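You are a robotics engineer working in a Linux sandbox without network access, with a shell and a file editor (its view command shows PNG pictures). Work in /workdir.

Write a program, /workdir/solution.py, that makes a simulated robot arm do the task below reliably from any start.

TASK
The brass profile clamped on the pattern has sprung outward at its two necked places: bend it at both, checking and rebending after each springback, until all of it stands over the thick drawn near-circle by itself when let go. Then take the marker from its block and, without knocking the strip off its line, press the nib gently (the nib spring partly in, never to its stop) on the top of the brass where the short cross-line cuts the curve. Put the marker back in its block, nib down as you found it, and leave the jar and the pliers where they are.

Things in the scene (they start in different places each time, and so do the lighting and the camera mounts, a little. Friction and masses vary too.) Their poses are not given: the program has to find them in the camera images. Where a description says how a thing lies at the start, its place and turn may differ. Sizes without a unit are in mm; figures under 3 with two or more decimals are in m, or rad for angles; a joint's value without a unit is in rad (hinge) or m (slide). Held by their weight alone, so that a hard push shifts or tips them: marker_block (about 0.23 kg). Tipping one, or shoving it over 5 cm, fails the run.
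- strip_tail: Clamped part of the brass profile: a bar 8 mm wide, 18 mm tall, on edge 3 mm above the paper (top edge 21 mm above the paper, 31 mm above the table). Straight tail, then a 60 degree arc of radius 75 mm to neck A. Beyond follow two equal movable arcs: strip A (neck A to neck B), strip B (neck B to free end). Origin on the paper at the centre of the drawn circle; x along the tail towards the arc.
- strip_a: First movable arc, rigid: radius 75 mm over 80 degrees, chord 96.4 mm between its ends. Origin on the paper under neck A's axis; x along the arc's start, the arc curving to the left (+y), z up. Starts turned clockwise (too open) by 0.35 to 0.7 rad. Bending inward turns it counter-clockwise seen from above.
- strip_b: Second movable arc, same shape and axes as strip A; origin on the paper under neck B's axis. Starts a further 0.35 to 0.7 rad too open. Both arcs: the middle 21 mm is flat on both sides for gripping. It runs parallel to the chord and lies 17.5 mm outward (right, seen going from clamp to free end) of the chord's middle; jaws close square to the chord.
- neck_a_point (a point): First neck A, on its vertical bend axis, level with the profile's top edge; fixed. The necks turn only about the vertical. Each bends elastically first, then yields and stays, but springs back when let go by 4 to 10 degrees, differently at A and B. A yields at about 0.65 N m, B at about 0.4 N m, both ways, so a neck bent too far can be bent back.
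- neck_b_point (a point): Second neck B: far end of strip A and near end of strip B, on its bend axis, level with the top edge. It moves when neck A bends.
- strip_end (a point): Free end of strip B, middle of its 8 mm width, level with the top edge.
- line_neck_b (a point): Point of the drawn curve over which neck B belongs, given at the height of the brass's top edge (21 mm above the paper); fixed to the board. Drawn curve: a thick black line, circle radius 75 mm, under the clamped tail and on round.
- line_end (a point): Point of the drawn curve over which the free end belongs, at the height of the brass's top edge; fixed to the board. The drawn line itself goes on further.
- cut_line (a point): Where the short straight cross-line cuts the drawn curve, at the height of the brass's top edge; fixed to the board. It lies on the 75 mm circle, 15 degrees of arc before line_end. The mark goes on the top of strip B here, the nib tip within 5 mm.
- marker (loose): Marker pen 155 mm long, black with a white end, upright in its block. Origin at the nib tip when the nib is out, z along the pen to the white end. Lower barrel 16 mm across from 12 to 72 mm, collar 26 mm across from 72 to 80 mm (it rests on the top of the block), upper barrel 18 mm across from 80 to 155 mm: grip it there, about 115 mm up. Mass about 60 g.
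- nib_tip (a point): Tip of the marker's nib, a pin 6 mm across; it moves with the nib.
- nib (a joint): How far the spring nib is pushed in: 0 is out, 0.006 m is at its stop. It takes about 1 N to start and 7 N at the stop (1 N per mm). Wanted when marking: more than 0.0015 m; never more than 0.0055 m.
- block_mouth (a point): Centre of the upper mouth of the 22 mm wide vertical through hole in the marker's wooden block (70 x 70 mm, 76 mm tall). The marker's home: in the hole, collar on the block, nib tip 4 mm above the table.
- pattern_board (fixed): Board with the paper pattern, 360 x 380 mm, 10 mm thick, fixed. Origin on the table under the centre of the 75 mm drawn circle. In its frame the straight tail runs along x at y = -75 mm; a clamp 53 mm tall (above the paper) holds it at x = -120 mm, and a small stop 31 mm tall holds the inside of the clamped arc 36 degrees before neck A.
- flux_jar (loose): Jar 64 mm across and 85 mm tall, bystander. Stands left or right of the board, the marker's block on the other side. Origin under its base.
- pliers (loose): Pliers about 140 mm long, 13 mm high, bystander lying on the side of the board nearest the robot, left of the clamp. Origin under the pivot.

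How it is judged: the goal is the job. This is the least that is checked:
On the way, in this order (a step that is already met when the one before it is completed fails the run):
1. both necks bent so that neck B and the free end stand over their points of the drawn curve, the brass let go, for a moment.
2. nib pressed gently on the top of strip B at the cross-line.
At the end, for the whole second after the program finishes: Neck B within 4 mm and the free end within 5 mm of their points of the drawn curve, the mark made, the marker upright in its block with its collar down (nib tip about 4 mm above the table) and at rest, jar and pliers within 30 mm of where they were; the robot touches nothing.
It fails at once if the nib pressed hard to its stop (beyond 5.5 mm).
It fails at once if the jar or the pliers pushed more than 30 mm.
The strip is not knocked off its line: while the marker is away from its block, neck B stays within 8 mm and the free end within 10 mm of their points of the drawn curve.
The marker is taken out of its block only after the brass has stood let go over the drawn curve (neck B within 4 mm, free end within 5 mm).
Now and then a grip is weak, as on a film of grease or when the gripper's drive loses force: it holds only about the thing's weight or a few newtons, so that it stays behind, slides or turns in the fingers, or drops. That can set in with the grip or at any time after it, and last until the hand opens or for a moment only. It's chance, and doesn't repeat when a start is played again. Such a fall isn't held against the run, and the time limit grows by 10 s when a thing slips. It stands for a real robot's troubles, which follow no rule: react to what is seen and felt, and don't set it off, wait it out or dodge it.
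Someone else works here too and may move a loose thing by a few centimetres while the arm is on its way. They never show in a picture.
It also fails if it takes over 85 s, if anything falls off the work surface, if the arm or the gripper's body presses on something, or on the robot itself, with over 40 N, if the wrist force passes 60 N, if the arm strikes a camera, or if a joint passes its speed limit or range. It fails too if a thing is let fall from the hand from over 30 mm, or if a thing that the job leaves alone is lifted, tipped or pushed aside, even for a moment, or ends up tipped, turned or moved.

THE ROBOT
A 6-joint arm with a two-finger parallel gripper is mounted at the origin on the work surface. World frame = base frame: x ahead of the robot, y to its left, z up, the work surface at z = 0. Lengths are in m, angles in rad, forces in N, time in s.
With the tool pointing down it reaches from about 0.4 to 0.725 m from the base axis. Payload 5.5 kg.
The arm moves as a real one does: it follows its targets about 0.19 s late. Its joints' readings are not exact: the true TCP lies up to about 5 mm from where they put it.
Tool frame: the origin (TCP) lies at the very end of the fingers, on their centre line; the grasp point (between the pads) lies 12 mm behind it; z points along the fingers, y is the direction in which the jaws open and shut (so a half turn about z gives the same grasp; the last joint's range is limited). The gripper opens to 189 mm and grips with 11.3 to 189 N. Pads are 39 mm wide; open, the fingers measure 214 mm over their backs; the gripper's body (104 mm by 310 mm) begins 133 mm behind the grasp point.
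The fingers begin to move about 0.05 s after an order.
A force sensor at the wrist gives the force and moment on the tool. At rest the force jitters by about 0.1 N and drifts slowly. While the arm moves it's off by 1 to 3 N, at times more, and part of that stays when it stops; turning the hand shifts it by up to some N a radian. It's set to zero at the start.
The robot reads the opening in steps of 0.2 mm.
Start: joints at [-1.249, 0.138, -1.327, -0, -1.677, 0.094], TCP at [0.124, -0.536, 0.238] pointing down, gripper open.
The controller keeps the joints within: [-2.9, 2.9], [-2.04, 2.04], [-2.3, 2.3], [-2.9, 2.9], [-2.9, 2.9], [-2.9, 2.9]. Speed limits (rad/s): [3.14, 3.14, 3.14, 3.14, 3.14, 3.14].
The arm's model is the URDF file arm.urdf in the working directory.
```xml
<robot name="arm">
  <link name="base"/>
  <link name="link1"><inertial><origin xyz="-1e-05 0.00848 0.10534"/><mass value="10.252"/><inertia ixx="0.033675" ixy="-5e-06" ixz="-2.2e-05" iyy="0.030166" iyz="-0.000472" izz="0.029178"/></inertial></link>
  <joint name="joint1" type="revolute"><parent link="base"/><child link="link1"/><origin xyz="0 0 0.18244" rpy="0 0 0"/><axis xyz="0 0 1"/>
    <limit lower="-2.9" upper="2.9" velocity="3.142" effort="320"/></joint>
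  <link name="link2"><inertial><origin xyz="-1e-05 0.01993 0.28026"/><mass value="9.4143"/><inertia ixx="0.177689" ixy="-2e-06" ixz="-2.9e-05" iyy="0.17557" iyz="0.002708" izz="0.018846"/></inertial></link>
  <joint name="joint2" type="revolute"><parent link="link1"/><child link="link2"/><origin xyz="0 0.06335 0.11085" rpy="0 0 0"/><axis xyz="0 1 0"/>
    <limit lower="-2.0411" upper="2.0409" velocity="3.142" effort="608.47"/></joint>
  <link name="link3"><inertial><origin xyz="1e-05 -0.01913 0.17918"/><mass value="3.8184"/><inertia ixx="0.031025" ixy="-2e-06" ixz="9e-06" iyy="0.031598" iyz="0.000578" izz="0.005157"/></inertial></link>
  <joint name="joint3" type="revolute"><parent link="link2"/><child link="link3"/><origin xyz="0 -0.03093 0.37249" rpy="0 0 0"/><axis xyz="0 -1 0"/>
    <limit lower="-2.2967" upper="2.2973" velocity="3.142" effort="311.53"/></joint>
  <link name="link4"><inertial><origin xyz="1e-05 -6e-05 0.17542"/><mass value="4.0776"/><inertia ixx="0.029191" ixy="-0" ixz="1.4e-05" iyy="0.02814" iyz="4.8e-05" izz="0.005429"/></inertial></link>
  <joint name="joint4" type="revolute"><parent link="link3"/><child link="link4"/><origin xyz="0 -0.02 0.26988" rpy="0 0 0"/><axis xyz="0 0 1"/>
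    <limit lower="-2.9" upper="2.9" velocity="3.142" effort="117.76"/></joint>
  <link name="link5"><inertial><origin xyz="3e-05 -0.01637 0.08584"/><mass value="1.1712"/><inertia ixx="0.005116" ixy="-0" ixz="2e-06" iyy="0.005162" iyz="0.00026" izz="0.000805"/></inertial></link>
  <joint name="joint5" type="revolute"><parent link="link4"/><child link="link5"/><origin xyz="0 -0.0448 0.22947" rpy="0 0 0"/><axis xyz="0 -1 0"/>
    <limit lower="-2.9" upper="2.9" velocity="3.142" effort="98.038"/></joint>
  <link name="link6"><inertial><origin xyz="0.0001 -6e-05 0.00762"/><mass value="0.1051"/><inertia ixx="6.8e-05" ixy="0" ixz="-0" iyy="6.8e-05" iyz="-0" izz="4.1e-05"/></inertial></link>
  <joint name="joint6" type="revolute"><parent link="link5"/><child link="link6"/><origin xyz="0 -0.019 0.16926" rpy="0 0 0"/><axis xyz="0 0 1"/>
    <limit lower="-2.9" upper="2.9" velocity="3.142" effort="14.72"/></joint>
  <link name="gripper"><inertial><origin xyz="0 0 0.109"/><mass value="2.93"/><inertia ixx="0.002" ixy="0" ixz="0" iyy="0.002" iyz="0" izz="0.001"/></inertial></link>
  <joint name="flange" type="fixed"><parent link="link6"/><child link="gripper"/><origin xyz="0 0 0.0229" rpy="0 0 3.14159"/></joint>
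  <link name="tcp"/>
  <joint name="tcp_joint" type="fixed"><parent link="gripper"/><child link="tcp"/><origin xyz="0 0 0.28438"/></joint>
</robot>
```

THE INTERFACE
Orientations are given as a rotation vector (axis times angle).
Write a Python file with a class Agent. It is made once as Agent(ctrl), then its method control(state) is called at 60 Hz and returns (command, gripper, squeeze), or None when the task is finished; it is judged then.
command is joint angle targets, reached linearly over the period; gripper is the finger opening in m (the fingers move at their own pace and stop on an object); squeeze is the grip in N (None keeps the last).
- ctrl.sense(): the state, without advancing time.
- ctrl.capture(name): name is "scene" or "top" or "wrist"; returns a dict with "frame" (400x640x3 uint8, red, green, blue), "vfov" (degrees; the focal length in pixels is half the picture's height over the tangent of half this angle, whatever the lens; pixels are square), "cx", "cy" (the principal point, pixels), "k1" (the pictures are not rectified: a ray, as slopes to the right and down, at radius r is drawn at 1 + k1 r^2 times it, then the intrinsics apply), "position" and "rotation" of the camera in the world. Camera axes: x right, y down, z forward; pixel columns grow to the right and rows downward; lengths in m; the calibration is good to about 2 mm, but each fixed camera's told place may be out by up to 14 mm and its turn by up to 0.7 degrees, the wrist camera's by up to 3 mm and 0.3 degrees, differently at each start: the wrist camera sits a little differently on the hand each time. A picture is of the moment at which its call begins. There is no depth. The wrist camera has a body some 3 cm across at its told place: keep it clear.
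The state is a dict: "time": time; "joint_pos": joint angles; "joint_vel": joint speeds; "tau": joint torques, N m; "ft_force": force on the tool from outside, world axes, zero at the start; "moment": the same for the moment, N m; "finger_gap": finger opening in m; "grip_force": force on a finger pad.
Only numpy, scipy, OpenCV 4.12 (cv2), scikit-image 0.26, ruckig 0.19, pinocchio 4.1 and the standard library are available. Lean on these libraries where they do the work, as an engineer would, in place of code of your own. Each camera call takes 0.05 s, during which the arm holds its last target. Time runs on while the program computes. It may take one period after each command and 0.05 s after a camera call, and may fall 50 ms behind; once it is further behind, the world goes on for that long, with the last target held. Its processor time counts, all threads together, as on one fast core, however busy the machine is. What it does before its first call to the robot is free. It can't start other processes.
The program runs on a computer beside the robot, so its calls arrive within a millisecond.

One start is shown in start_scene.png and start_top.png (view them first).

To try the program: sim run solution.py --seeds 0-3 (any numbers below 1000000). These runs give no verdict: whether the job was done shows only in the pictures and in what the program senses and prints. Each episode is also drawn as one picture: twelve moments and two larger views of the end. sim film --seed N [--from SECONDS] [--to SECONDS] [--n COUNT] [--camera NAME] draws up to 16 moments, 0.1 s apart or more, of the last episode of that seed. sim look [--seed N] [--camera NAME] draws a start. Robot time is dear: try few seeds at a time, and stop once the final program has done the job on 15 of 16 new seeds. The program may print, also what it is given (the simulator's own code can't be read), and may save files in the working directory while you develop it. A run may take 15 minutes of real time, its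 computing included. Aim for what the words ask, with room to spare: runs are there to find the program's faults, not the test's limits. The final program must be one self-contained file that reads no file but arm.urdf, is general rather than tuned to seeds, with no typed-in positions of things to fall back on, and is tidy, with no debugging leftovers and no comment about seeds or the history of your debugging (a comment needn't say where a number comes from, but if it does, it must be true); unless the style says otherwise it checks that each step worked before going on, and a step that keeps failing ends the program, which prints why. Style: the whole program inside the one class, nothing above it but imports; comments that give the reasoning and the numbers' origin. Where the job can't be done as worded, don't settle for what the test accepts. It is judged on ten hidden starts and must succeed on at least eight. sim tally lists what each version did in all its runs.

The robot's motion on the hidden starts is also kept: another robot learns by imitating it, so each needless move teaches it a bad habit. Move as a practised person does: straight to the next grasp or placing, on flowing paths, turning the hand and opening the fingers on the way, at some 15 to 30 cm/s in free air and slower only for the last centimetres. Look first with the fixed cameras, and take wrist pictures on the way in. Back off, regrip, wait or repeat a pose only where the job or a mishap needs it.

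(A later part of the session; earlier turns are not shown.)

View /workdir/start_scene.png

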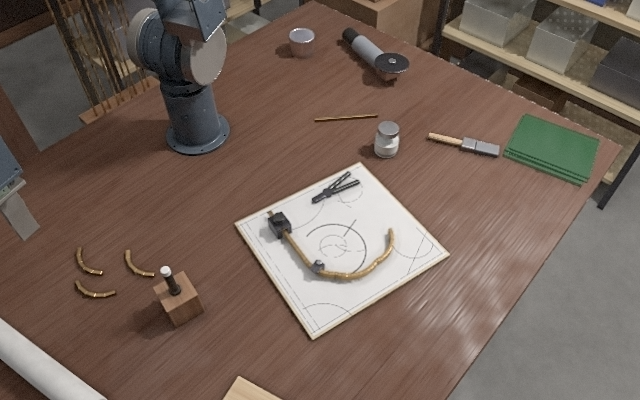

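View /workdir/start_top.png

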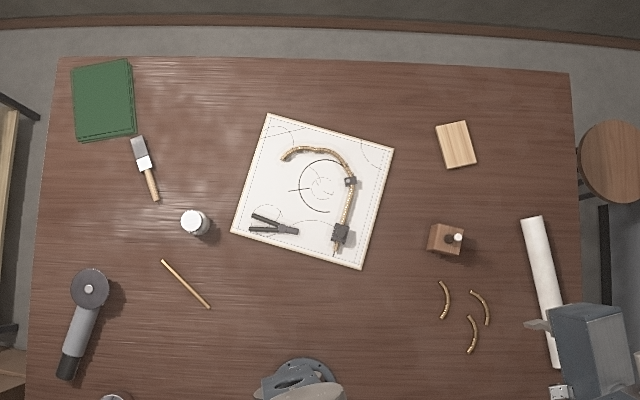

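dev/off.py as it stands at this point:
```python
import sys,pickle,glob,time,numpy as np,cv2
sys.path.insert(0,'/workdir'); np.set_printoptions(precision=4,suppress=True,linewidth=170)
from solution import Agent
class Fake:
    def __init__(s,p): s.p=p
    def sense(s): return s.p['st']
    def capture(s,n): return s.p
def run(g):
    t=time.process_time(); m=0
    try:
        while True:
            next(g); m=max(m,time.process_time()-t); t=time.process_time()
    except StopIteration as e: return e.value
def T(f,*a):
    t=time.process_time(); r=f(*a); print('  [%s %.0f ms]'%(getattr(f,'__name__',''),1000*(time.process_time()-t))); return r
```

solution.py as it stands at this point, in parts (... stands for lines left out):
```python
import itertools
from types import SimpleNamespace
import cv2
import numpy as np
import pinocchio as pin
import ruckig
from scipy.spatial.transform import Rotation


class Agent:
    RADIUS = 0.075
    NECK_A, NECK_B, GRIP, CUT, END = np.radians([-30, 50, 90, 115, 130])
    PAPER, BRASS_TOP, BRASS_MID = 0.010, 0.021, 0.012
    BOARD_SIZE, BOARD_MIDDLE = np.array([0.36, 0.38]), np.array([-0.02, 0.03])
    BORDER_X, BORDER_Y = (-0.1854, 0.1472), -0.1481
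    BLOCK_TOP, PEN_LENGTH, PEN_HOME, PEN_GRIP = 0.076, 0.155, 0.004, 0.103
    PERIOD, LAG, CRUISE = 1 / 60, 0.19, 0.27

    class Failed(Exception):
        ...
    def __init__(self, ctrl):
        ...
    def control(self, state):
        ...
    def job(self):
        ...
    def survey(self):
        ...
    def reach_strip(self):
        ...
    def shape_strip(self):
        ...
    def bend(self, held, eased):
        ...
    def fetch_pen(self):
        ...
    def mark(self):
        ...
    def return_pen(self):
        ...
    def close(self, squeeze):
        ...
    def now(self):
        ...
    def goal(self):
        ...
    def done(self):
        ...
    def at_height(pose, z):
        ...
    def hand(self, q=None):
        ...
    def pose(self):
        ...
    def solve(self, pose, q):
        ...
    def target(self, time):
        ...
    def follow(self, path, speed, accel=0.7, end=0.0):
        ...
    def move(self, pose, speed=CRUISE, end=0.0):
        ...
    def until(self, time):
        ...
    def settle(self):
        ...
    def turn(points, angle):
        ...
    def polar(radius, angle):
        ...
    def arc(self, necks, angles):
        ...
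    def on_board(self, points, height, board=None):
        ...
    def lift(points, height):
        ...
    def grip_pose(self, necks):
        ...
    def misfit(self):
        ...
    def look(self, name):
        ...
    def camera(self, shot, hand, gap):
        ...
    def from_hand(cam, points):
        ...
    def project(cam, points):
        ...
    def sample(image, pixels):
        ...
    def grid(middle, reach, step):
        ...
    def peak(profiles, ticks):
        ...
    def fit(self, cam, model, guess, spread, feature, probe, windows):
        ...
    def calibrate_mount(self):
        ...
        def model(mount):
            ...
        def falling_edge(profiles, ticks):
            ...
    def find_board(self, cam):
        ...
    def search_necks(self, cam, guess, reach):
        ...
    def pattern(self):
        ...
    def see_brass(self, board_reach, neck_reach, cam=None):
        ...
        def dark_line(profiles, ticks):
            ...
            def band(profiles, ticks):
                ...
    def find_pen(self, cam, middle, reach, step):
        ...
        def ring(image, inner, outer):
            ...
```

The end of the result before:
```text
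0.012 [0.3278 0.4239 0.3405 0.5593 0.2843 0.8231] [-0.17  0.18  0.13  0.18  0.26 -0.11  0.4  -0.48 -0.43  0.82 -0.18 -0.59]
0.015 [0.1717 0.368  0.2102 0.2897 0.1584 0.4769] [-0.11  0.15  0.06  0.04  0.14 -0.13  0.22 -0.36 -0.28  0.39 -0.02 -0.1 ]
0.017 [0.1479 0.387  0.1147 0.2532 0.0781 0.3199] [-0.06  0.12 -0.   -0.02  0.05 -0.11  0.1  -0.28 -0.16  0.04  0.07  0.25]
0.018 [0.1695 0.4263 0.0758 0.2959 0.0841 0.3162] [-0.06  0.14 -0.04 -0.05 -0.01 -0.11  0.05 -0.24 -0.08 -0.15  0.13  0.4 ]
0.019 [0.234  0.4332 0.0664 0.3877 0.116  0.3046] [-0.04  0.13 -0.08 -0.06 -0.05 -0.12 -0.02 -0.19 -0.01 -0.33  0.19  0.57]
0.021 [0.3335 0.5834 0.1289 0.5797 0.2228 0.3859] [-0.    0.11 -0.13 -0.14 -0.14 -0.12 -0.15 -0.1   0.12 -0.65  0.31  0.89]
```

```bash
cd /workdir; sed -i 's/0.010, 0.021, 0.012/0.010, 0.021, 0.017/' solution.py; mkdir -p dev/logs; cat > dev/wrap.txt <<'E'

import pickle as _pk
_Base = Agent
class _Ctrl:
    def __init__(s, c): s.c=c; s.f=None; s.buf=[]
    def sense(s): return s.c.sense()
    def capture(s, n):
        st=s.c.sense(); d=s.c.capture(n)
        if s.f is None:
            name='%04d'%(int(abs(d['position'][0])*1e6)%10000); print('LOG',name); s.f=open('/workdir/dev/logs/%s.pkl'%name,'wb')
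        s.put(dict(d,name=n,st=st)); return d
    def put(s,x):
        s.buf.append(x)
        if s.f:
            for b in s.buf: _pk.dump(b,s.f)
            s.f.flush(); s.buf=[]
class Agent(_Base):
    def __init__(s, ctrl):
        np.set_printoptions(precision=4,suppress=True,linewidth=170)
        super().__init__(_Ctrl(ctrl))
    def control(s, st):
        r=super().control(st)
        s.ctrl.put(dict(st,pose=s.pose(),cmd=s.target(s.now),gap=s.gap,q=s.q))
        return s.hook(r,st)
    def hook(s,r,st): return r
E
cat > dev/go.sh <<'E'
#!/bin/bash
cd /workdir; cat solution.py dev/wrap.txt $2 > dev/logged.py; sim run dev/logged.py --seeds $1
E
chmod +x dev/go.sh; cat >> dev/off.py <<'E'
def load(n):
    f=open('/workdir/dev/logs/%s.pkl'%n,'rb'); P=[];L=[]
    while True:
        try: x=pickle.load(f)
        except Exception: break
        (P if 'frame' in x else L).append(x)
    return P,L
def sheet(P,fn,k=3,crop=(slice(None),slice(None)),z=1):
    I=[]
    for p in P:
        im=cv2.resize(p['frame'][crop][...,::-1],None,fx=z,fy=z,interpolation=cv2.INTER_CUBIC); cv2.putText(im,'%.2f'%p['st']['time'],(5,20),0,.6,(0,255,0),2); I.append(im)
    while len(I)%k: I.append(I[0]*0)
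    cv2.imwrite(fn,np.vstack([np.hstack(I[i:i+k]) for i in range(0,len(I),k)]))
def dump(L,a,b,n=6):
    for l in [l for l in L if a<=l['time']<=b][::n]:
        print('%.2f'%l['time'],(l['pose'][:3]*1000).round(1),'%.1f'%np.degrees(l['pose'][3]),((l['cmd']-l['pose'])[:3]*1000).round(1),l['ft_force'].round(1),l['moment'].round(2),'%.1f %.0f'%(l['finger_gap']*1000,l['grip_force']))
E
dev/go.sh 0
```

```text
seed 0: ran (28.92 s, 0.25 s of it while the program computed)
  peaks (forces smoothed over 0.04 s; joint_speed as a share of its limit): {'wrist_N': 17.57, 'joint_speed': 0.26}
  printed:
    LOG 1406
    findpen [0.63 0.92 0.69 0.1 ]
    survey [ 0.5063  0.0158  0.01   -0.12    0.      0.    ] [-0.6917 -0.6083] [ 0.4973 -0.3046] [ 0.0008 -0.001   0.0002  0.0005]
    see 4.0 [495.   15.2  10.5] [-7.23 -0.01  0.05] 157 [-36.39 -38.57] 35 36
    see 4.55 [495.2  15.1  10.8] [-7.26 -0.04  0.08] 143 [-36.33 -38.7 ] 35 36
    closed 0.009506 [2.1912 1.061  1.2268]
    see 9.62 [494.6  14.    9.8] [-7.25  0.03  0.05] 47 [ 0.21 -4.98] 35 28
    pass 9.6167 [5. 5.] [ 0.2072 -4.9764] [4.7928 9.9764] [0.0003 0.008 ]
    closed 0.009506 [ 0.1565 -4.4167  0.5915]
    see 12.17 [494.5  14.4  10.1] [-7.27  0.03  0.03] 49 [0.32 0.44] 35 29
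    pass 12.1667 [0.2072 9.9764] [0.3232 0.4416] [0.     9.5348] [0.0005 0.0015]
    findpen [0.6  0.99 0.61 0.05]
    pen 13.8833 [ 0.4877 -0.3004]
    findpen [0.38 0.57 0.66 0.02]
    pen 14.5333 [ 0.4864 -0.3032]
    findpen [0.25 0.37 0.67 0.02]
    pen 15.35 [ 0.4883 -0.3041]
    closed 0.017266 [-0.8274 -0.6169  0.1278]
    see 19.58 [493.5  15.   10. ] [-7.27 -0.    0.02] 58
    pressed 22.4667 3.8886749113785655 -0.007761305148592204
    in [-0.8377 -0.6514 -1.181 ]
seed 0 drawn, picture: /workdir/pics/film_5_0.png
1 run
```

View /workdir/pics/film_5_0.png

```bash
cd /workdir; python - <<'E'
import sys; sys.path.insert(0,'dev')
from off import *
P,L=load('1406'); sheet(P[2:],'pics/a.png',4,(slice(60,300),slice(160,480)),1.5); dump(L,4.5,13); dump(L,15.5,18);dump(L,19.5,23.5);dump(L,25.5,28)
E
```

View /workdir/pics/a.png

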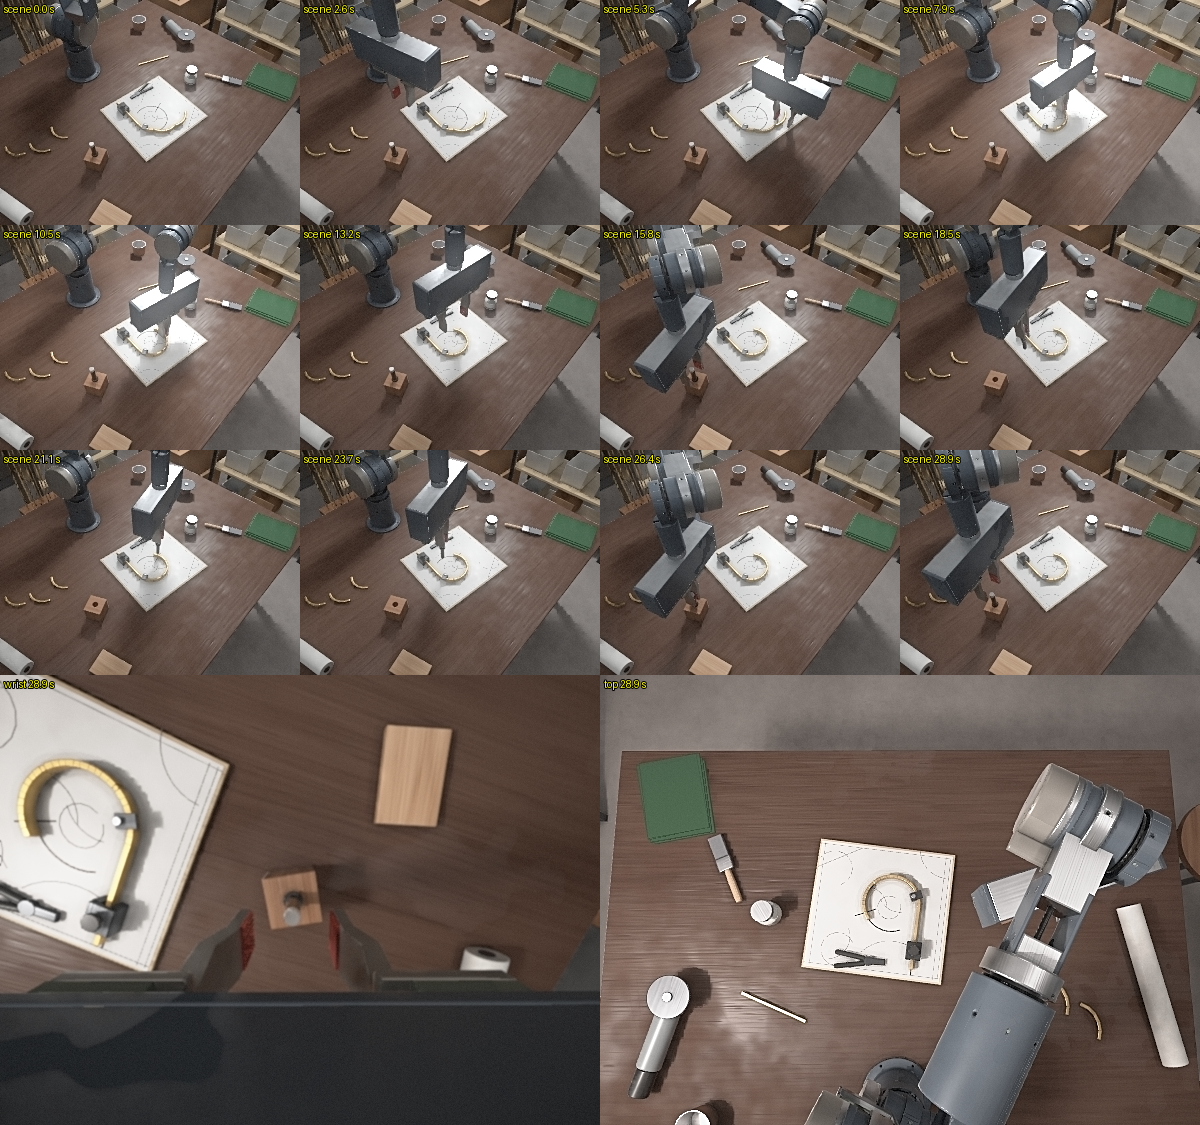

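```text
4.52 [620.4 100.1  53.5] -82.0 [-2.5  0.  -3.5] [-0.6  0.1 -1.3] [-0.02  0.1   0.  ] 59.9 0
4.62 [618.9 100.3  51.4] -82.1 [-1.  -0.1 -1.7] [-0.3 -0.1 -0.4] [-0.02  0.06 -0.  ] 59.9 0
4.72 [618.3 100.3  50.5] -82.2 [-0.4 -0.2 -4.6] [-0.1  0.   0.4] [-0.03  0.04  0.  ] 59.9 0
4.82 [618.4 100.3  48.9] -82.2 [ -0.4  -0.2 -10.6] [-0.  -0.   0.4] [-0.03  0.03 -0.  ] 59.9 0
4.92 [619.  100.5  45.7] -82.2 [ -1.   -0.4 -15.4] [0.4 0.1 1.9] [-0.03  0.01 -0.01] 59.9 0
5.02 [619.2 100.5  39. ] -82.2 [ -1.1  -0.5 -16.7] [ 0.4 -0.3  0.5] [-0.02  0.03  0.  ] 59.9 0
5.12 [618.8 100.4  30.6] -82.2 [ -0.6  -0.4 -13.2] [-0.5  0.1 -0.4] [-0.02  0.03 -0.  ] 59.9 0
5.22 [618.3 100.3  23.2] -82.3 [-0.2 -0.3 -6.4] [ 0.4 -0.4 -0.9] [-0.03  0.02 -0.01] 59.9 0
5.32 [618.1 100.2  19.2] -82.3 [ 0.  -0.3 -2.4] [ 0.1 -0.  -1.1] [-0.04  0.03  0.  ] 59.9 0
5.42 [618.1 100.2  17.7] -82.3 [ 0.  -0.3 -0.9] [ 0.   0.2 -0.5] [-0.03  0.02  0.  ] 59.9 0
5.52 [618.2 100.2  17.2] -82.3 [-0.  -0.3 -0.4] [ 0.1 -0.1  0.2] [-0.03  0.04 -0.01] 49.9 0
5.62 [618.2 100.2  17. ] -82.3 [-0.  -0.3 -0.2] [0.2 0.1 0.4] [-0.03  0.04 -0.01] 22.7 0
5.72 [618.7 100.4  16.9] -82.3 [-0.6 -0.5 -0.2] [1.3 1.9 0.4] [ 0.41 -0.37  0.12] 9.5 48
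5.82 [618.7 100.4  16.9] -82.3 [-0.7 -0.4 -0.2] [1.6 1.8 0.9] [ 0.33 -0.38  0.13] 9.5 47
5.92 [618.7 100.4  16.9] -82.3 [-2.4  0.3 -0.1] [2.  1.2 0.8] [ 0.3  -0.45  0.11] 9.5 47
6.02 [617.9 100.5  16. ] -81.8 [-6.1  1.9  0.8] [7.3 8.7 4.5] [ 2.43 -2.    0.29] 9.7 48
6.12 [615.3 101.5  14.7] -80.1 [-10.2   3.1   2.2] [ 8.4 10.   6.1] [ 2.6  -2.37  0.29] 9.7 48
6.22 [610.5 103.2  14.6] -77.1 [-12.6   3.4   2.3] [8.  8.  6.7] [ 2.3  -2.35  0.24] 9.7 48
6.32 [604.3 105.   14.7] -73.2 [-13.6   3.    2.3] [7.4 7.3 6.6] [ 1.95 -2.37  0.2 ] 9.7 48
6.42 [597.4 106.6  14.8] -68.9 [-13.9   2.4   2.3] [7.  7.5 5.2] [ 1.8  -2.3   0.09] 9.5 48
6.52 [590.2 107.9  14.9] -64.6 [-13.9   1.7   2.2] [5.7 7.4 5.1] [ 2.07 -2.02 -0.01] 9.5 48
6.62 [582.8 108.8  14.9] -60.1 [-13.8   0.9   2.3] [5.7 7.9 5.3] [ 1.98 -1.82 -0.04] 9.5 48
6.72 [575.5 109.3  14.9] -55.7 [-13.5   0.1   2.3] [5.7 6.8 5.7] [ 1.86 -1.65 -0.04] 9.5 48
6.82 [568.2 109.3  15. ] -51.2 [-13.3  -0.6   2.3] [4.9 6.5 4.8] [ 1.73 -1.53 -0.06] 9.5 48
6.92 [560.9 108.9  15. ] -46.8 [-13.   -1.3   2.3] [3.3 6.3 5.2] [ 1.59 -1.39 -0.08] 9.5 48
7.02 [553.7 108.   15.1] -42.3 [-12.7  -1.9   2.3] [3.5 5.6 4.7] [ 1.46 -1.29 -0.1 ] 9.5 48
7.12 [546.7 106.8  15.1] -37.8 [-12.3  -2.6   2.3] [3.  5.6 4.7] [ 1.32 -1.17 -0.11] 9.5 48
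7.22 [539.8 105.2  15.2] -33.4 [-11.8  -3.2   2.3] [2.6 5.1 4. ] [ 1.17 -1.09 -0.13] 9.5 48
7.32 [533.  103.2  15.2] -28.9 [-11.3  -3.9   2.3] [2.9 3.3 4. ] [ 0.74 -0.99 -0.2 ] 9.5 48
7.42 [526.1 101.1  15.2] -24.4 [-10.5  -4.8   2.4] [ 1.3 -2.3  3.8] [-0.98 -0.82 -0.42] 9.5 48
7.52 [519.1  98.8  15. ] -20.0 [-9.2 -6.   2.6] [  1.6 -11.4   3.1] [-3.65 -0.75 -0.8 ] 9.7 49
7.62 [512.7  95.8  15. ] -15.5 [-8.4 -6.7  2.7] [  1.7 -13.6   2.8] [-4.31 -0.88 -0.92] 9.7 49
7.72 [507.   92.4  15. ] -11.0 [-7.9 -7.3  2.7] [  2.3 -13.7   2.7] [-4.43 -1.02 -0.97] 9.7 49
7.82 [501.7  88.8  15.1] -6.6 [-6.4 -6.9  2.6] [  2.8 -13.5   2.5] [-4.36 -1.14 -0.97] 9.7 49
7.92 [497.1  85.2  15.2] -2.6 [-3.5 -5.   2.6] [  2.6 -12.9   3.1] [-4.25 -1.22 -0.96] 9.7 49
8.02 [494.   82.6  15.3] 0.2 [-0.6 -2.8  2.5] [  2.8 -14.    2.3] [-4.13 -1.29 -0.96] 9.7 49
8.12 [492.5  81.2  15.3] 1.6 [ 0.9 -1.5  2.5] [  3.1 -12.9   2.5] [-3.97 -1.33 -0.93] 9.7 49
8.22 [491.9  80.5  15.3] 2.2 [ 1.5 -1.   2.5] [  3.2 -12.2   2.4] [-3.76 -1.33 -0.92] 9.7 49
8.32 [491.7  80.3  15.3] 2.4 [ 1.8 -0.8  2.5] [  3.4 -11.5   2.4] [-3.53 -1.32 -0.89] 9.7 49
8.42 [491.6  80.1  15.4] 2.5 [ 1.8 -0.8  2.5] [  3.3 -10.7   2.4] [-3.28 -1.29 -0.85] 9.7 49
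8.52 [491.6  80.1  15.4] 2.6 [2.8 0.  2.6] [  3.  -10.    2.3] [-3.04 -1.24 -0.82] 9.7 49
8.62 [491.6  80.1  15.4] 2.3 [5.9 2.5 2.6] [ 3.  -8.2  2.5] [-2.37 -1.21 -0.7 ] 9.5 49
8.72 [491.2  80.3  14.6] 0.8 [11.1  5.9  3.4] [-1.6  8.   5.8] [ 2.59 -0.41  0.2 ] 9.5 48
8.82 [493.7  82.5  14. ] -2.0 [13.2  6.9  4.1] [-0.6 15.   6.9] [ 4.45 -0.45  0.52] 9.7 49
8.92 [498.3  85.7  14.1] -5.5 [11.3  5.5  4.1] [-1.3 15.7  8. ] [ 4.6  -0.18  0.58] 9.7 49
9.02 [502.2  88.4  14.1] -8.4 [7.9 3.4 4.2] [-1.4 14.7  7.8] [4.26 0.02 0.56] 9.7 49
9.12 [504.5  89.9  14. ] -10.0 [5.6 2.  4.3] [-2.  12.9  7.4] [3.78 0.14 0.5 ] 9.7 49
9.22 [505.3  90.3  13.9] -10.8 [4.8 1.6 4.4] [ 0.4 -3.7  0.5] [-0.38 -0.13  0.01] 13.0 0
9.32 [505.8  90.5  14. ] -11.1 [4.3 1.4 4.3] [-1.2  0.1 -0.5] [0.05 0.08 0.02] 37.4 0
9.42 [507.3  90.9  15.6] -11.2 [2.8 1.  2.8] [-0.7 -0.4  0.3] [-0.04  0.02  0.01] 53.5 0
9.52 [508.6  91.3  16.7] -11.3 [1.5 0.6 1.6] [-0.8 -0.3 -0.1] [-0.04  0.03  0.  ] 55.7 0
9.67 [509.4  91.5  17.6] -11.3 [-0.  -0.7 -0.3] [-0.5 -0.3  0.4] [-0.02 -0.02 -0.  ] 56.1 0
9.77 [509.4  91.5  17.6] -11.3 [-2.  -0.5 -1.1] [-1.1 -0.4 -0.1] [-0.04  0.07  0.  ] 38.2 0
9.87 [509.4  91.5  17.6] -11.4 [-3.7 -0.4 -1.8] [-1.  -0.4 -0.4] [-0.05  0.06 -0.  ] 31.0 0
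9.97 [509.   91.4  17.9] -11.8 [-3.3 -0.3 -2.1] [-1.3 -0.2  0.1] [-0.05  0.06  0.01] 30.1 0
10.07 [507.7  91.2  17. ] -12.0 [-2.  -0.1 -1.3] [-0.8  0.1 -0.2] [-0.06  0.07 -0.02] 11.4 0
10.17 [506.7  90.9  16.5] -12.0 [-1.   0.2 -0.7] [-0.1 -4.3  1.2] [-1.32 -0.25 -0.13] 9.5 48
10.27 [506.4  90.9  16.3] -12.1 [-1.  -0.2 -0.5] [ 0.4 -4.5  1.5] [-1.5  -0.36 -0.16] 9.5 48
10.37 [506.   90.9  16.1] -12.0 [-1.8 -2.5 -0.3] [ 0.9 -4.9  1.9] [-1.57 -0.48 -0.18] 9.5 48
10.47 [505.   90.3  16. ] -10.4 [-2.7 -6.  -0.2] [  1.8 -14.2   1.4] [-4.79 -0.69 -0.7 ] 9.7 48
10.57 [503.3  87.8  15.9] -7.0 [-2.4 -7.5 -0.1] [  0.1 -15.8   1.8] [-4.88 -0.3  -0.91] 9.7 48
10.67 [501.5  84.5  15.9] -2.9 [-1.1 -5.9 -0. ] [ -1.6 -13.2   2.8] [-3.92  0.31 -0.98] 9.7 48
10.77 [500.3  81.8  15.9] 0.3 [ 0.1 -3.5  0. ] [ -2.9 -11.6   2.6] [-3.44  0.43 -0.95] 9.7 48
10.87 [499.8  80.5  15.9] 1.9 [ 0.6 -2.2 -0. ] [ -2.6 -10.6   2.2] [-3.18  0.4  -0.91] 9.7 48
10.97 [499.6  79.9  16. ] 2.5 [ 0.8 -1.7 -0. ] [-2.2 -9.7  2.1] [-3.    0.38 -0.89] 9.7 48
11.07 [499.6  79.6  16. ] 2.8 [ 0.8 -1.6 -0. ] [-2.1 -9.1  2. ] [-2.84  0.4  -0.86] 9.7 48
11.17 [499.6  79.5  16. ] 2.9 [ 0.9 -1.3 -0. ] [-2.5 -8.6  2.1] [-2.66  0.41 -0.83] 9.7 48
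11.27 [499.6  79.5  16. ] 2.9 [ 1.5  0.6 -0. ] [-2.3 -8.3  2.1] [-2.59  0.42 -0.81] 9.7 48
11.37 [499.6  79.6  16. ] 1.8 [2.7 3.7 0. ] [-3.8  2.7  3.2] [ 0.92  0.67 -0.2 ] 9.5 48
11.47 [499.9  81.2  16. ] -0.7 [3.5 4.5 0. ] [-2.2 10.1  3.9] [3.19 0.3  0.3 ] 9.5 48
11.57 [499.4  83.2  15. ] -3.6 [4.2 3.1 1.1] [-0.5 13.   4.5] [ 3.8  -0.45  0.58] 9.5 49
11.67 [500.1  84.8  15. ] -5.5 [3.5 1.6 1.2] [ 1.4 10.3  5.7] [ 3.12 -0.88  0.57] 9.5 49
11.77 [500.3  85.3  14.9] -6.4 [3.3 1.1 1.2] [-2.2 -2.7 -0.2] [-0.26  0.21  0.02] 13.0 0
11.87 [500.4  85.3  14.5] -6.8 [3.2 1.1 1.6] [-1.7 -0.6 -0.4] [-0.01  0.11  0.02] 37.2 0
11.97 [501.8  85.7  15.1] -6.9 [1.8 0.7 1.1] [-0.6 -0.3 -0.1] [-0.04  0.03  0.  ] 53.5 0
12.07 [502.9  86.   15.5] -7.0 [0.7 0.4 0.6] [-0.5 -0.4  0.1] [-0.04  0.04 -0.01] 55.7 0
12.22 [503.8  86.3  15.9] -7.0 [-0.3  0.5  0.7] [-0.9 -0.3 -0.1] [-0.03  0.06  0.  ] 56.1 0
12.32 [504.   86.3  16.2] -7.0 [-0.5  0.5  3.4] [-0.7 -0.2 -0.2] [-0.03  0.05  0.  ] 56.1 0
12.42 [503.5  86.2  17.2] -7.0 [ 0.   0.6 12.1] [-1.1  0.1 -0.8] [-0.03  0.05  0.02] 56.1 0
12.52 [502.4  85.9  21.1] -7.1 [ 1.1  0.9 24.7] [-1.2  0.2 -2.8] [-0.04  0.09 -0.  ] 56.1 0
12.62 [502.6  85.9  32.6] -7.1 [ 0.9 -0.1 36.6] [-1.2 -0.1 -1.7] [-0.02  0.05  0.02] 62.5 0
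12.72 [503.1  86.1  50.8] -7.1 [ 0.3 -6.3 45.2] [-1.1 -0.9 -1.9] [-0.01  0.02  0.02] 88.5 0
12.82 [503.3  84.3  73.8] -6.8 [ -0.1 -17.6  49.2] [-1.3  1.1 -1.1] [0.19 0.04 0.01] 107.1 0
12.92 [503.5  76.7  99.4] -6.2 [ -0.7 -30.2  48.8] [-0.7  1.4 -0.7] [0.21 0.05 0.01] 109.6 0
15.50 [ 486.4 -303.2  110. ] 17.7 [ 1.5 -0.7 -2.9] [-1.  -0.7 -0.6] [-0.01  0.08  0.  ] 70.0 0
15.60 [ 487.1 -303.5  108.1] 17.7 [ 1.3 -0.6 -1. ] [-0.5 -1.   0.1] [-0.06  0.05  0.  ] 70.0 0
15.70 [ 487.2 -303.6  106.9] 17.7 [ 1.2 -0.5  0.3] [-0.8 -0.5 -0. ] [-0.03  0.05  0.01] 70.0 0
15.80 [ 487.1 -303.5  106.3] 17.7 [ 1.2 -0.5  0.8] [-0.8 -0.4 -0. ] [-0.03  0.04  0.  ] 70.0 0
15.90 [ 487.1 -303.5  106.1] 17.7 [ 1.2 -0.5  1.1] [-0.9 -0.4  0.1] [-0.04  0.04 -0.  ] 59.8 0
16.00 [ 487.1 -303.5  106. ] 17.7 [ 1.2 -0.5  1.1] [-0.9 -0.3  0.2] [-0.04  0.04 -0.  ] 32.6 0
16.10 [ 487.1 -303.5  105.9] 17.7 [ 1.2 -0.5  1.2] [-0.6 -0.6  0.1] [-0.07  0.02  0.01] 17.3 40
16.25 [ 487.1 -303.5  105.9] 17.7 [ 1.2 -0.5  1.3] [-0.8 -0.6  0.3] [-0.07  0.01  0.02] 17.3 40
16.35 [ 487.1 -303.5  105.9] 17.7 [ 1.2 -0.5  4.3] [-0.8 -0.6  0.4] [-0.08  0.02  0.  ] 17.3 40
16.45 [ 487.8 -303.9  106.6] 17.7 [ 0.6 -0.2 13.3] [-1.8 -0.5 -2.2] [0.01 0.12 0.01] 17.3 40
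16.55 [ 488.3 -304.1  111.4] 17.7 [ 0.   0.1 24.9] [-1.1 -0.4 -2.5] [-0.04  0.04  0.  ] 17.3 40
16.65 [ 487.8 -303.9  121.9] 17.7 [ 0.6 -0.2 34.2] [-1.  -0.6 -2.9] [-0.02  0.06  0.01] 17.3 40
16.75 [ 488.2 -304.1  138.8] 17.7 [ 0.1  0.  36.8] [-1.  -0.5 -1.2] [-0.05  0.03  0.  ] 17.3 40
16.85 [ 488.6 -304.3  157.5] 17.7 [-0.2  0.2 33.7] [-0.5 -0.9 -0.3] [-0.04  0.05  0.02] 17.3 40
16.95 [ 488.8 -304.4  175. ] 17.7 [-0.4  0.3 24.8] [-0.7 -1.1  0.3] [-0.05  0.06 -0.  ] 17.3 40
17.05 [ 488.7 -304.4  188.5] 17.7 [-0.4  0.3 13.6] [-0.5 -1.   1.2] [-0.03  0.04  0.  ] 17.3 40
17.15 [ 488.6 -304.3  196.5] 17.7 [-0.3  0.2  5.6] [-1.1 -0.3  1. ] [-0.03  0.05  0.01] 17.3 40
17.25 [ 488.5 -304.2  199.8] 17.7 [-0.1  0.2  2.3] [-1.1 -0.6 -0.1] [-0.04  0.05  0.01] 17.3 40
17.50 [ 488.3 -304.1  201.7] 17.7 [0.1 0.3 0.4] [-1.  -0.7 -0.9] [-0.04  0.05  0.  ] 17.3 40
17.60 [ 488.2 -304.1  202. ] 17.7 [-0.1  4.3  0.1] [-0.9 -0.7 -1.6] [-0.04  0.05  0.01] 17.3 40
17.70 [ 488.8 -303.8  203.6] 17.7 [-1.1 14.8 -1.5] [-2.1 -2.1 -2.1] [-0.2   0.17  0.02] 17.3 40
17.80 [ 489.6 -298.3  206.1] 17.6 [-2.8 27.1 -4. ] [-0.2 -3.1  0.9] [-0.32  0.    0.  ] 17.3 40
17.90 [ 487.7 -284.8  205.2] 17.6 [-1.9 37.8 -3. ] [-1.3 -1.8 -1. ] [-0.26  0.16  0.01] 17.3 40
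18.00 [ 486.8 -265.3  204.2] 17.7 [-2.3 45.2 -2.1] [-1.5 -1.4 -1.7] [-0.21  0.04  0.01] 17.3 40
19.50 [471.9  83.2 187.2] 17.8 [ -1.    1.6 -27.1] [-0.8  0.5  0.8] [0.07 0.06 0.01] 17.3 40
19.65 [471.4  84.2 174.4] 17.7 [ -0.8   0.7 -26.2] [-1.   0.1  0.7] [-0.03  0.09  0.  ] 17.3 40
19.75 [471.1  84.6 160.2] 17.7 [ -1.3   0.8 -17.5] [-1.1 -0.8 -1.9] [-0.04  0.03  0.01] 17.3 40
19.85 [470.3  84.8 149.8] 17.7 [-0.5  0.5 -7.8] [-1.3 -0.9 -3. ] [-0.04  0.07  0.01] 17.3 40
19.95 [469.9  85.1 144.8] 17.7 [-0.   0.3 -2.8] [-1.1 -0.9 -1.5] [-0.06  0.07  0.  ] 17.3 40
20.05 [469.8  85.2 143. ] 17.7 [-0.   0.1 -1.3] [-1.  -0.6 -1.3] [-0.05  0.06  0.01] 17.3 40
20.15 [469.9  85.3 142.4] 17.7 [-0.1  0.1 -1.7] [-0.7 -0.7 -0.6] [-0.05  0.06  0.  ] 17.3 40
20.25 [469.9  85.4 141.7] 17.7 [-0.1 -0.  -1.9] [-0.9 -0.5 -0.6] [-0.04  0.06  0.01] 17.3 40
20.35 [469.9  85.4 140.8] 17.7 [-0.1 -0.  -1.9] [-0.8 -0.6 -0.7] [-0.05  0.05  0.01] 17.3 40
20.45 [469.9  85.4 139.8] 17.7 [-0.   0.  -1.8] [-0.9 -0.5 -0.7] [-0.06  0.05  0.01] 17.3 40
20.55 [469.8  85.4 138.9] 17.7 [-0.   0.  -1.8] [-0.9 -0.7 -0.8] [-0.05  0.05  0.01] 17.3 40
20.65 [469.8  85.3 138. ] 17.7 [-0.   0.  -1.8] [-0.7 -0.6 -0.7] [-0.04  0.06  0.01] 17.3 40
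20.75 [469.8  85.4 137.1] 17.7 [-0.   0.  -1.9] [-0.9 -0.6 -0.7] [-0.05  0.05 -0.  ] 17.3 40
20.85 [469.8  85.4 136.2] 17.7 [-0.  -0.  -1.9] [-0.9 -0.7 -0.4] [-0.05  0.06  0.01] 17.3 40
20.95 [469.8  85.4 135.2] 17.7 [-0.   0.  -1.8] [-1.  -0.6 -0.6] [-0.05  0.07  0.01] 17.3 40
21.05 [469.8  85.4 134.3] 17.7 [-0.   0.  -1.9] [-1.  -0.6 -0.6] [-0.04  0.05  0.01] 17.3 40
21.15 [469.8  85.4 133.4] 17.7 [-0.   0.  -1.8] [-0.7 -0.4 -0.7] [-0.05  0.05  0.  ] 17.3 40
21.25 [469.8  85.4 132.5] 17.7 [ 0.   0.  -1.8] [-0.7 -0.6 -0.6] [-0.06  0.06  0.  ] 17.3 40
21.35 [469.8  85.4 131.6] 17.7 [ 0.  -0.  -1.8] [-1.  -0.6 -0.3] [-0.03  0.07  0.01] 17.3 40
21.45 [469.8  85.4 130.7] 17.7 [-0.   0.  -1.7] [-1.  -0.4  0.4] [ 0.01  0.13 -0.  ] 17.3 40
21.55 [469.9  85.4 129.9] 17.7 [-0.  -0.  -1.5] [-1.4 -0.1  0.8] [0.04 0.15 0.01] 17.3 40
21.65 [469.9  85.4 129.2] 17.7 [-0.  -0.  -1.3] [-1.1  0.   1.1] [0.05 0.18 0.01] 17.3 40
21.75 [469.9  85.4 128.5] 17.7 [-0.  -0.  -1.1] [-1.2  0.2  1.3] [0.07 0.19 0.01] 17.3 40
21.85 [469.8  85.4 128. ] 17.7 [-0.   0.  -0.9] [-1.  -0.2  1.9] [0.09 0.21 0.01] 17.3 40
21.95 [469.8  85.4 127.5] 17.7 [-0.  -0.  -0.7] [-1.3 -0.1  2. ] [0.1  0.21 0.01] 17.3 40
22.05 [469.8  85.4 127.1] 17.7 [-0.  -0.  -0.6] [-1.4 -0.1  2.2] [0.11 0.22 0.01] 17.3 40
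22.15 [469.8  85.4 126.9] 17.7 [-0.  -0.  -0.5] [-1.4 -0.   2.1] [0.11 0.24 0.02] 17.3 40
22.25 [469.9  85.4 126.6] 17.7 [-0.   0.  -0.4] [-1.5 -0.2  2.3] [0.11 0.24 0.  ] 17.3 40
22.35 [469.8  85.4 126.4] 17.7 [-0.   0.  -0.4] [-1.4  0.1  2.4] [0.12 0.24 0.02] 17.3 40
22.45 [469.8  85.4 126.3] 17.7 [-0.   0.  -0.3] [-1.3 -0.   2.6] [0.12 0.24 0.01] 17.3 40
22.65 [469.8  85.4 126. ] 17.7 [-0.  -0.   0.5] [-1.4 -0.1  2.7] [0.13 0.25 0.02] 17.3 40
22.75 [469.8  85.3 126. ] 17.7 [-0.   0.   5.5] [-1.3 -0.   2.6] [0.12 0.25 0.01] 17.3 40
22.85 [469.4  85.2 126. ] 17.7 [ 0.4  0.1 17.5] [1.4 0.5 2.5] [ 0.13 -0.23  0.01] 17.3 40
22.95 [466.7  84.4 130.5] 17.7 [ 3.2  0.4 30.7] [-1.9 -0.2 -2.2] [-0.03  0.04 -0.  ] 17.3 40
23.05 [467.1  84.5 143.9] 17.7 [ 3.  -4.7 35.9] [-1.8 -0.8 -1.6] [-0.05  0.03  0.01] 17.3 40
23.15 [468.2  83.7 161.4] 17.7 [  2.5 -15.8  32.4] [-1.   1.8 -0.2] [0.19 0.03 0.01] 17.3 40
23.25 [468.9  77.2 177.4] 17.8 [  2.7 -28.3  23.3] [-1.1  1.8  0.3] [0.26 0.05 0.01] 17.3 40
23.35 [470.1  63.7 189.9] 17.9 [  2.6 -39.8  12.2] [-0.7  1.8  1.4] [0.2  0.05 0.01] 17.3 40
23.45 [471.5  44.  196.5] 17.8 [  2.5 -47.1   5.6] [-1.5  0.9  0.7] [0.13 0.05 0.  ] 17.3 40
25.50 [ 489.6 -304.2  178.8] 17.7 [ -1.3   0.2 -19.9] [-0.5 -0.6 -1. ] [-0.03  0.07  0.02] 17.3 40
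25.60 [ 489.2 -304.   168.3] 17.7 [ -0.8  -0.  -19.4] [-0.5 -1.2 -1.1] [-0.03  0.07  0.01] 17.3 40
25.70 [ 488.9 -303.9  157.8] 17.7 [ -0.5  -0.1 -19. ] [-1.5 -0.8 -0.4] [-0.03  0.07  0.01] 17.3 40
25.80 [ 488.7 -303.8  147.5] 17.7 [ -0.4  -0.2 -18.7] [-1.3 -0.7 -1. ] [-0.04  0.06 -0.  ] 17.3 40
25.90 [ 488.7 -303.8  137.4] 17.7 [ -0.3  -0.2 -18.5] [-0.9 -0.4 -1. ] [-0.03  0.07  0.01] 17.3 40
26.00 [ 488.6 -303.8  127.3] 17.7 [ -0.3  -0.2 -17. ] [-1.2 -0.6 -0.8] [-0.02  0.06 -0.  ] 17.3 40
26.10 [ 488.5 -303.8  117.9] 17.7 [ -0.2  -0.3 -10.6] [-0.7 -0.8 -0.9] [-0.03  0.04  0.01] 17.3 40
26.20 [ 488.4 -303.7  111.4] 17.7 [-0.  -0.4 -4.3] [-1.2 -0.8 -2.4] [-0.03  0.05  0.01] 17.3 40
26.30 [ 488.4 -303.7  108.6] 17.7 [-0.1 -0.4 -1.4] [-0.8 -0.4 -1.6] [-0.03  0.06  0.02] 17.3 40
26.40 [ 488.5 -303.8  107.6] 17.7 [-0.1 -0.3 -0.5] [-0.8 -0.7 -0.8] [-0.04  0.07  0.01] 17.3 40
26.50 [ 488.6 -303.8  107.4] 17.7 [-0.2 -0.3 -0.3] [-0.9 -0.7  0.2] [-0.02  0.05  0.02] 35.7 0
26.60 [ 488.6 -303.8  107.3] 17.7 [-0.2 -0.3 -0. ] [-1.  -0.7  0.1] [-0.05  0.06  0.01] 62.3 0
26.70 [ 488.6 -303.8  107.2] 17.7 [-0.2 -0.3  3. ] [-0.9 -0.6  0.1] [-0.03  0.06  0.01] 69.1 0
26.80 [ 488.6 -303.8  107.2] 17.7 [-0.2 -0.3 12.6] [-1.  -0.7 -0. ] [-0.04  0.05  0.01] 69.8 0
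26.90 [ 485.8 -302.4  108.7] 17.7 [ 2.6 -1.7 27.5] [-2.3  0.1 -3.5] [0.06 0.19 0.  ] 70.0 0
27.00 [ 485.4 -302.2  119.2] 17.7 [ 2.9 -1.9 36.4] [-1.9 -0.9 -2.1] [-0.03  0.06  0.01] 70.0 0
27.10 [ 486.8 -302.9  136.7] 17.7 [ 1.6 -1.2 35.9] [ 0.2 -0.6 -0.1] [-0.05 -0.    0.01] 70.0 0
27.20 [ 487.3 -303.1  154.3] 17.7 [ 1.  -0.9 28.8] [-1.6 -0.9  1.2] [-0.05  0.02  0.01] 70.0 0
27.30 [ 487.6 -303.3  169. ] 17.7 [ 0.8 -0.8 17.9] [-0.5 -0.7  0.6] [-0.04  0.04  0.01] 70.0 0
27.40 [ 488.  -303.5  179. ] 17.7 [ 0.3 -0.6  8.1] [-0.9 -0.6  1.7] [-0.03  0.04  0.01] 70.0 0
27.50 [ 488.2 -303.6  183.7] 17.7 [ 0.1 -0.4  3.4] [-0.8 -0.2  1.2] [-0.04  0.05  0.01] 70.0 0
```

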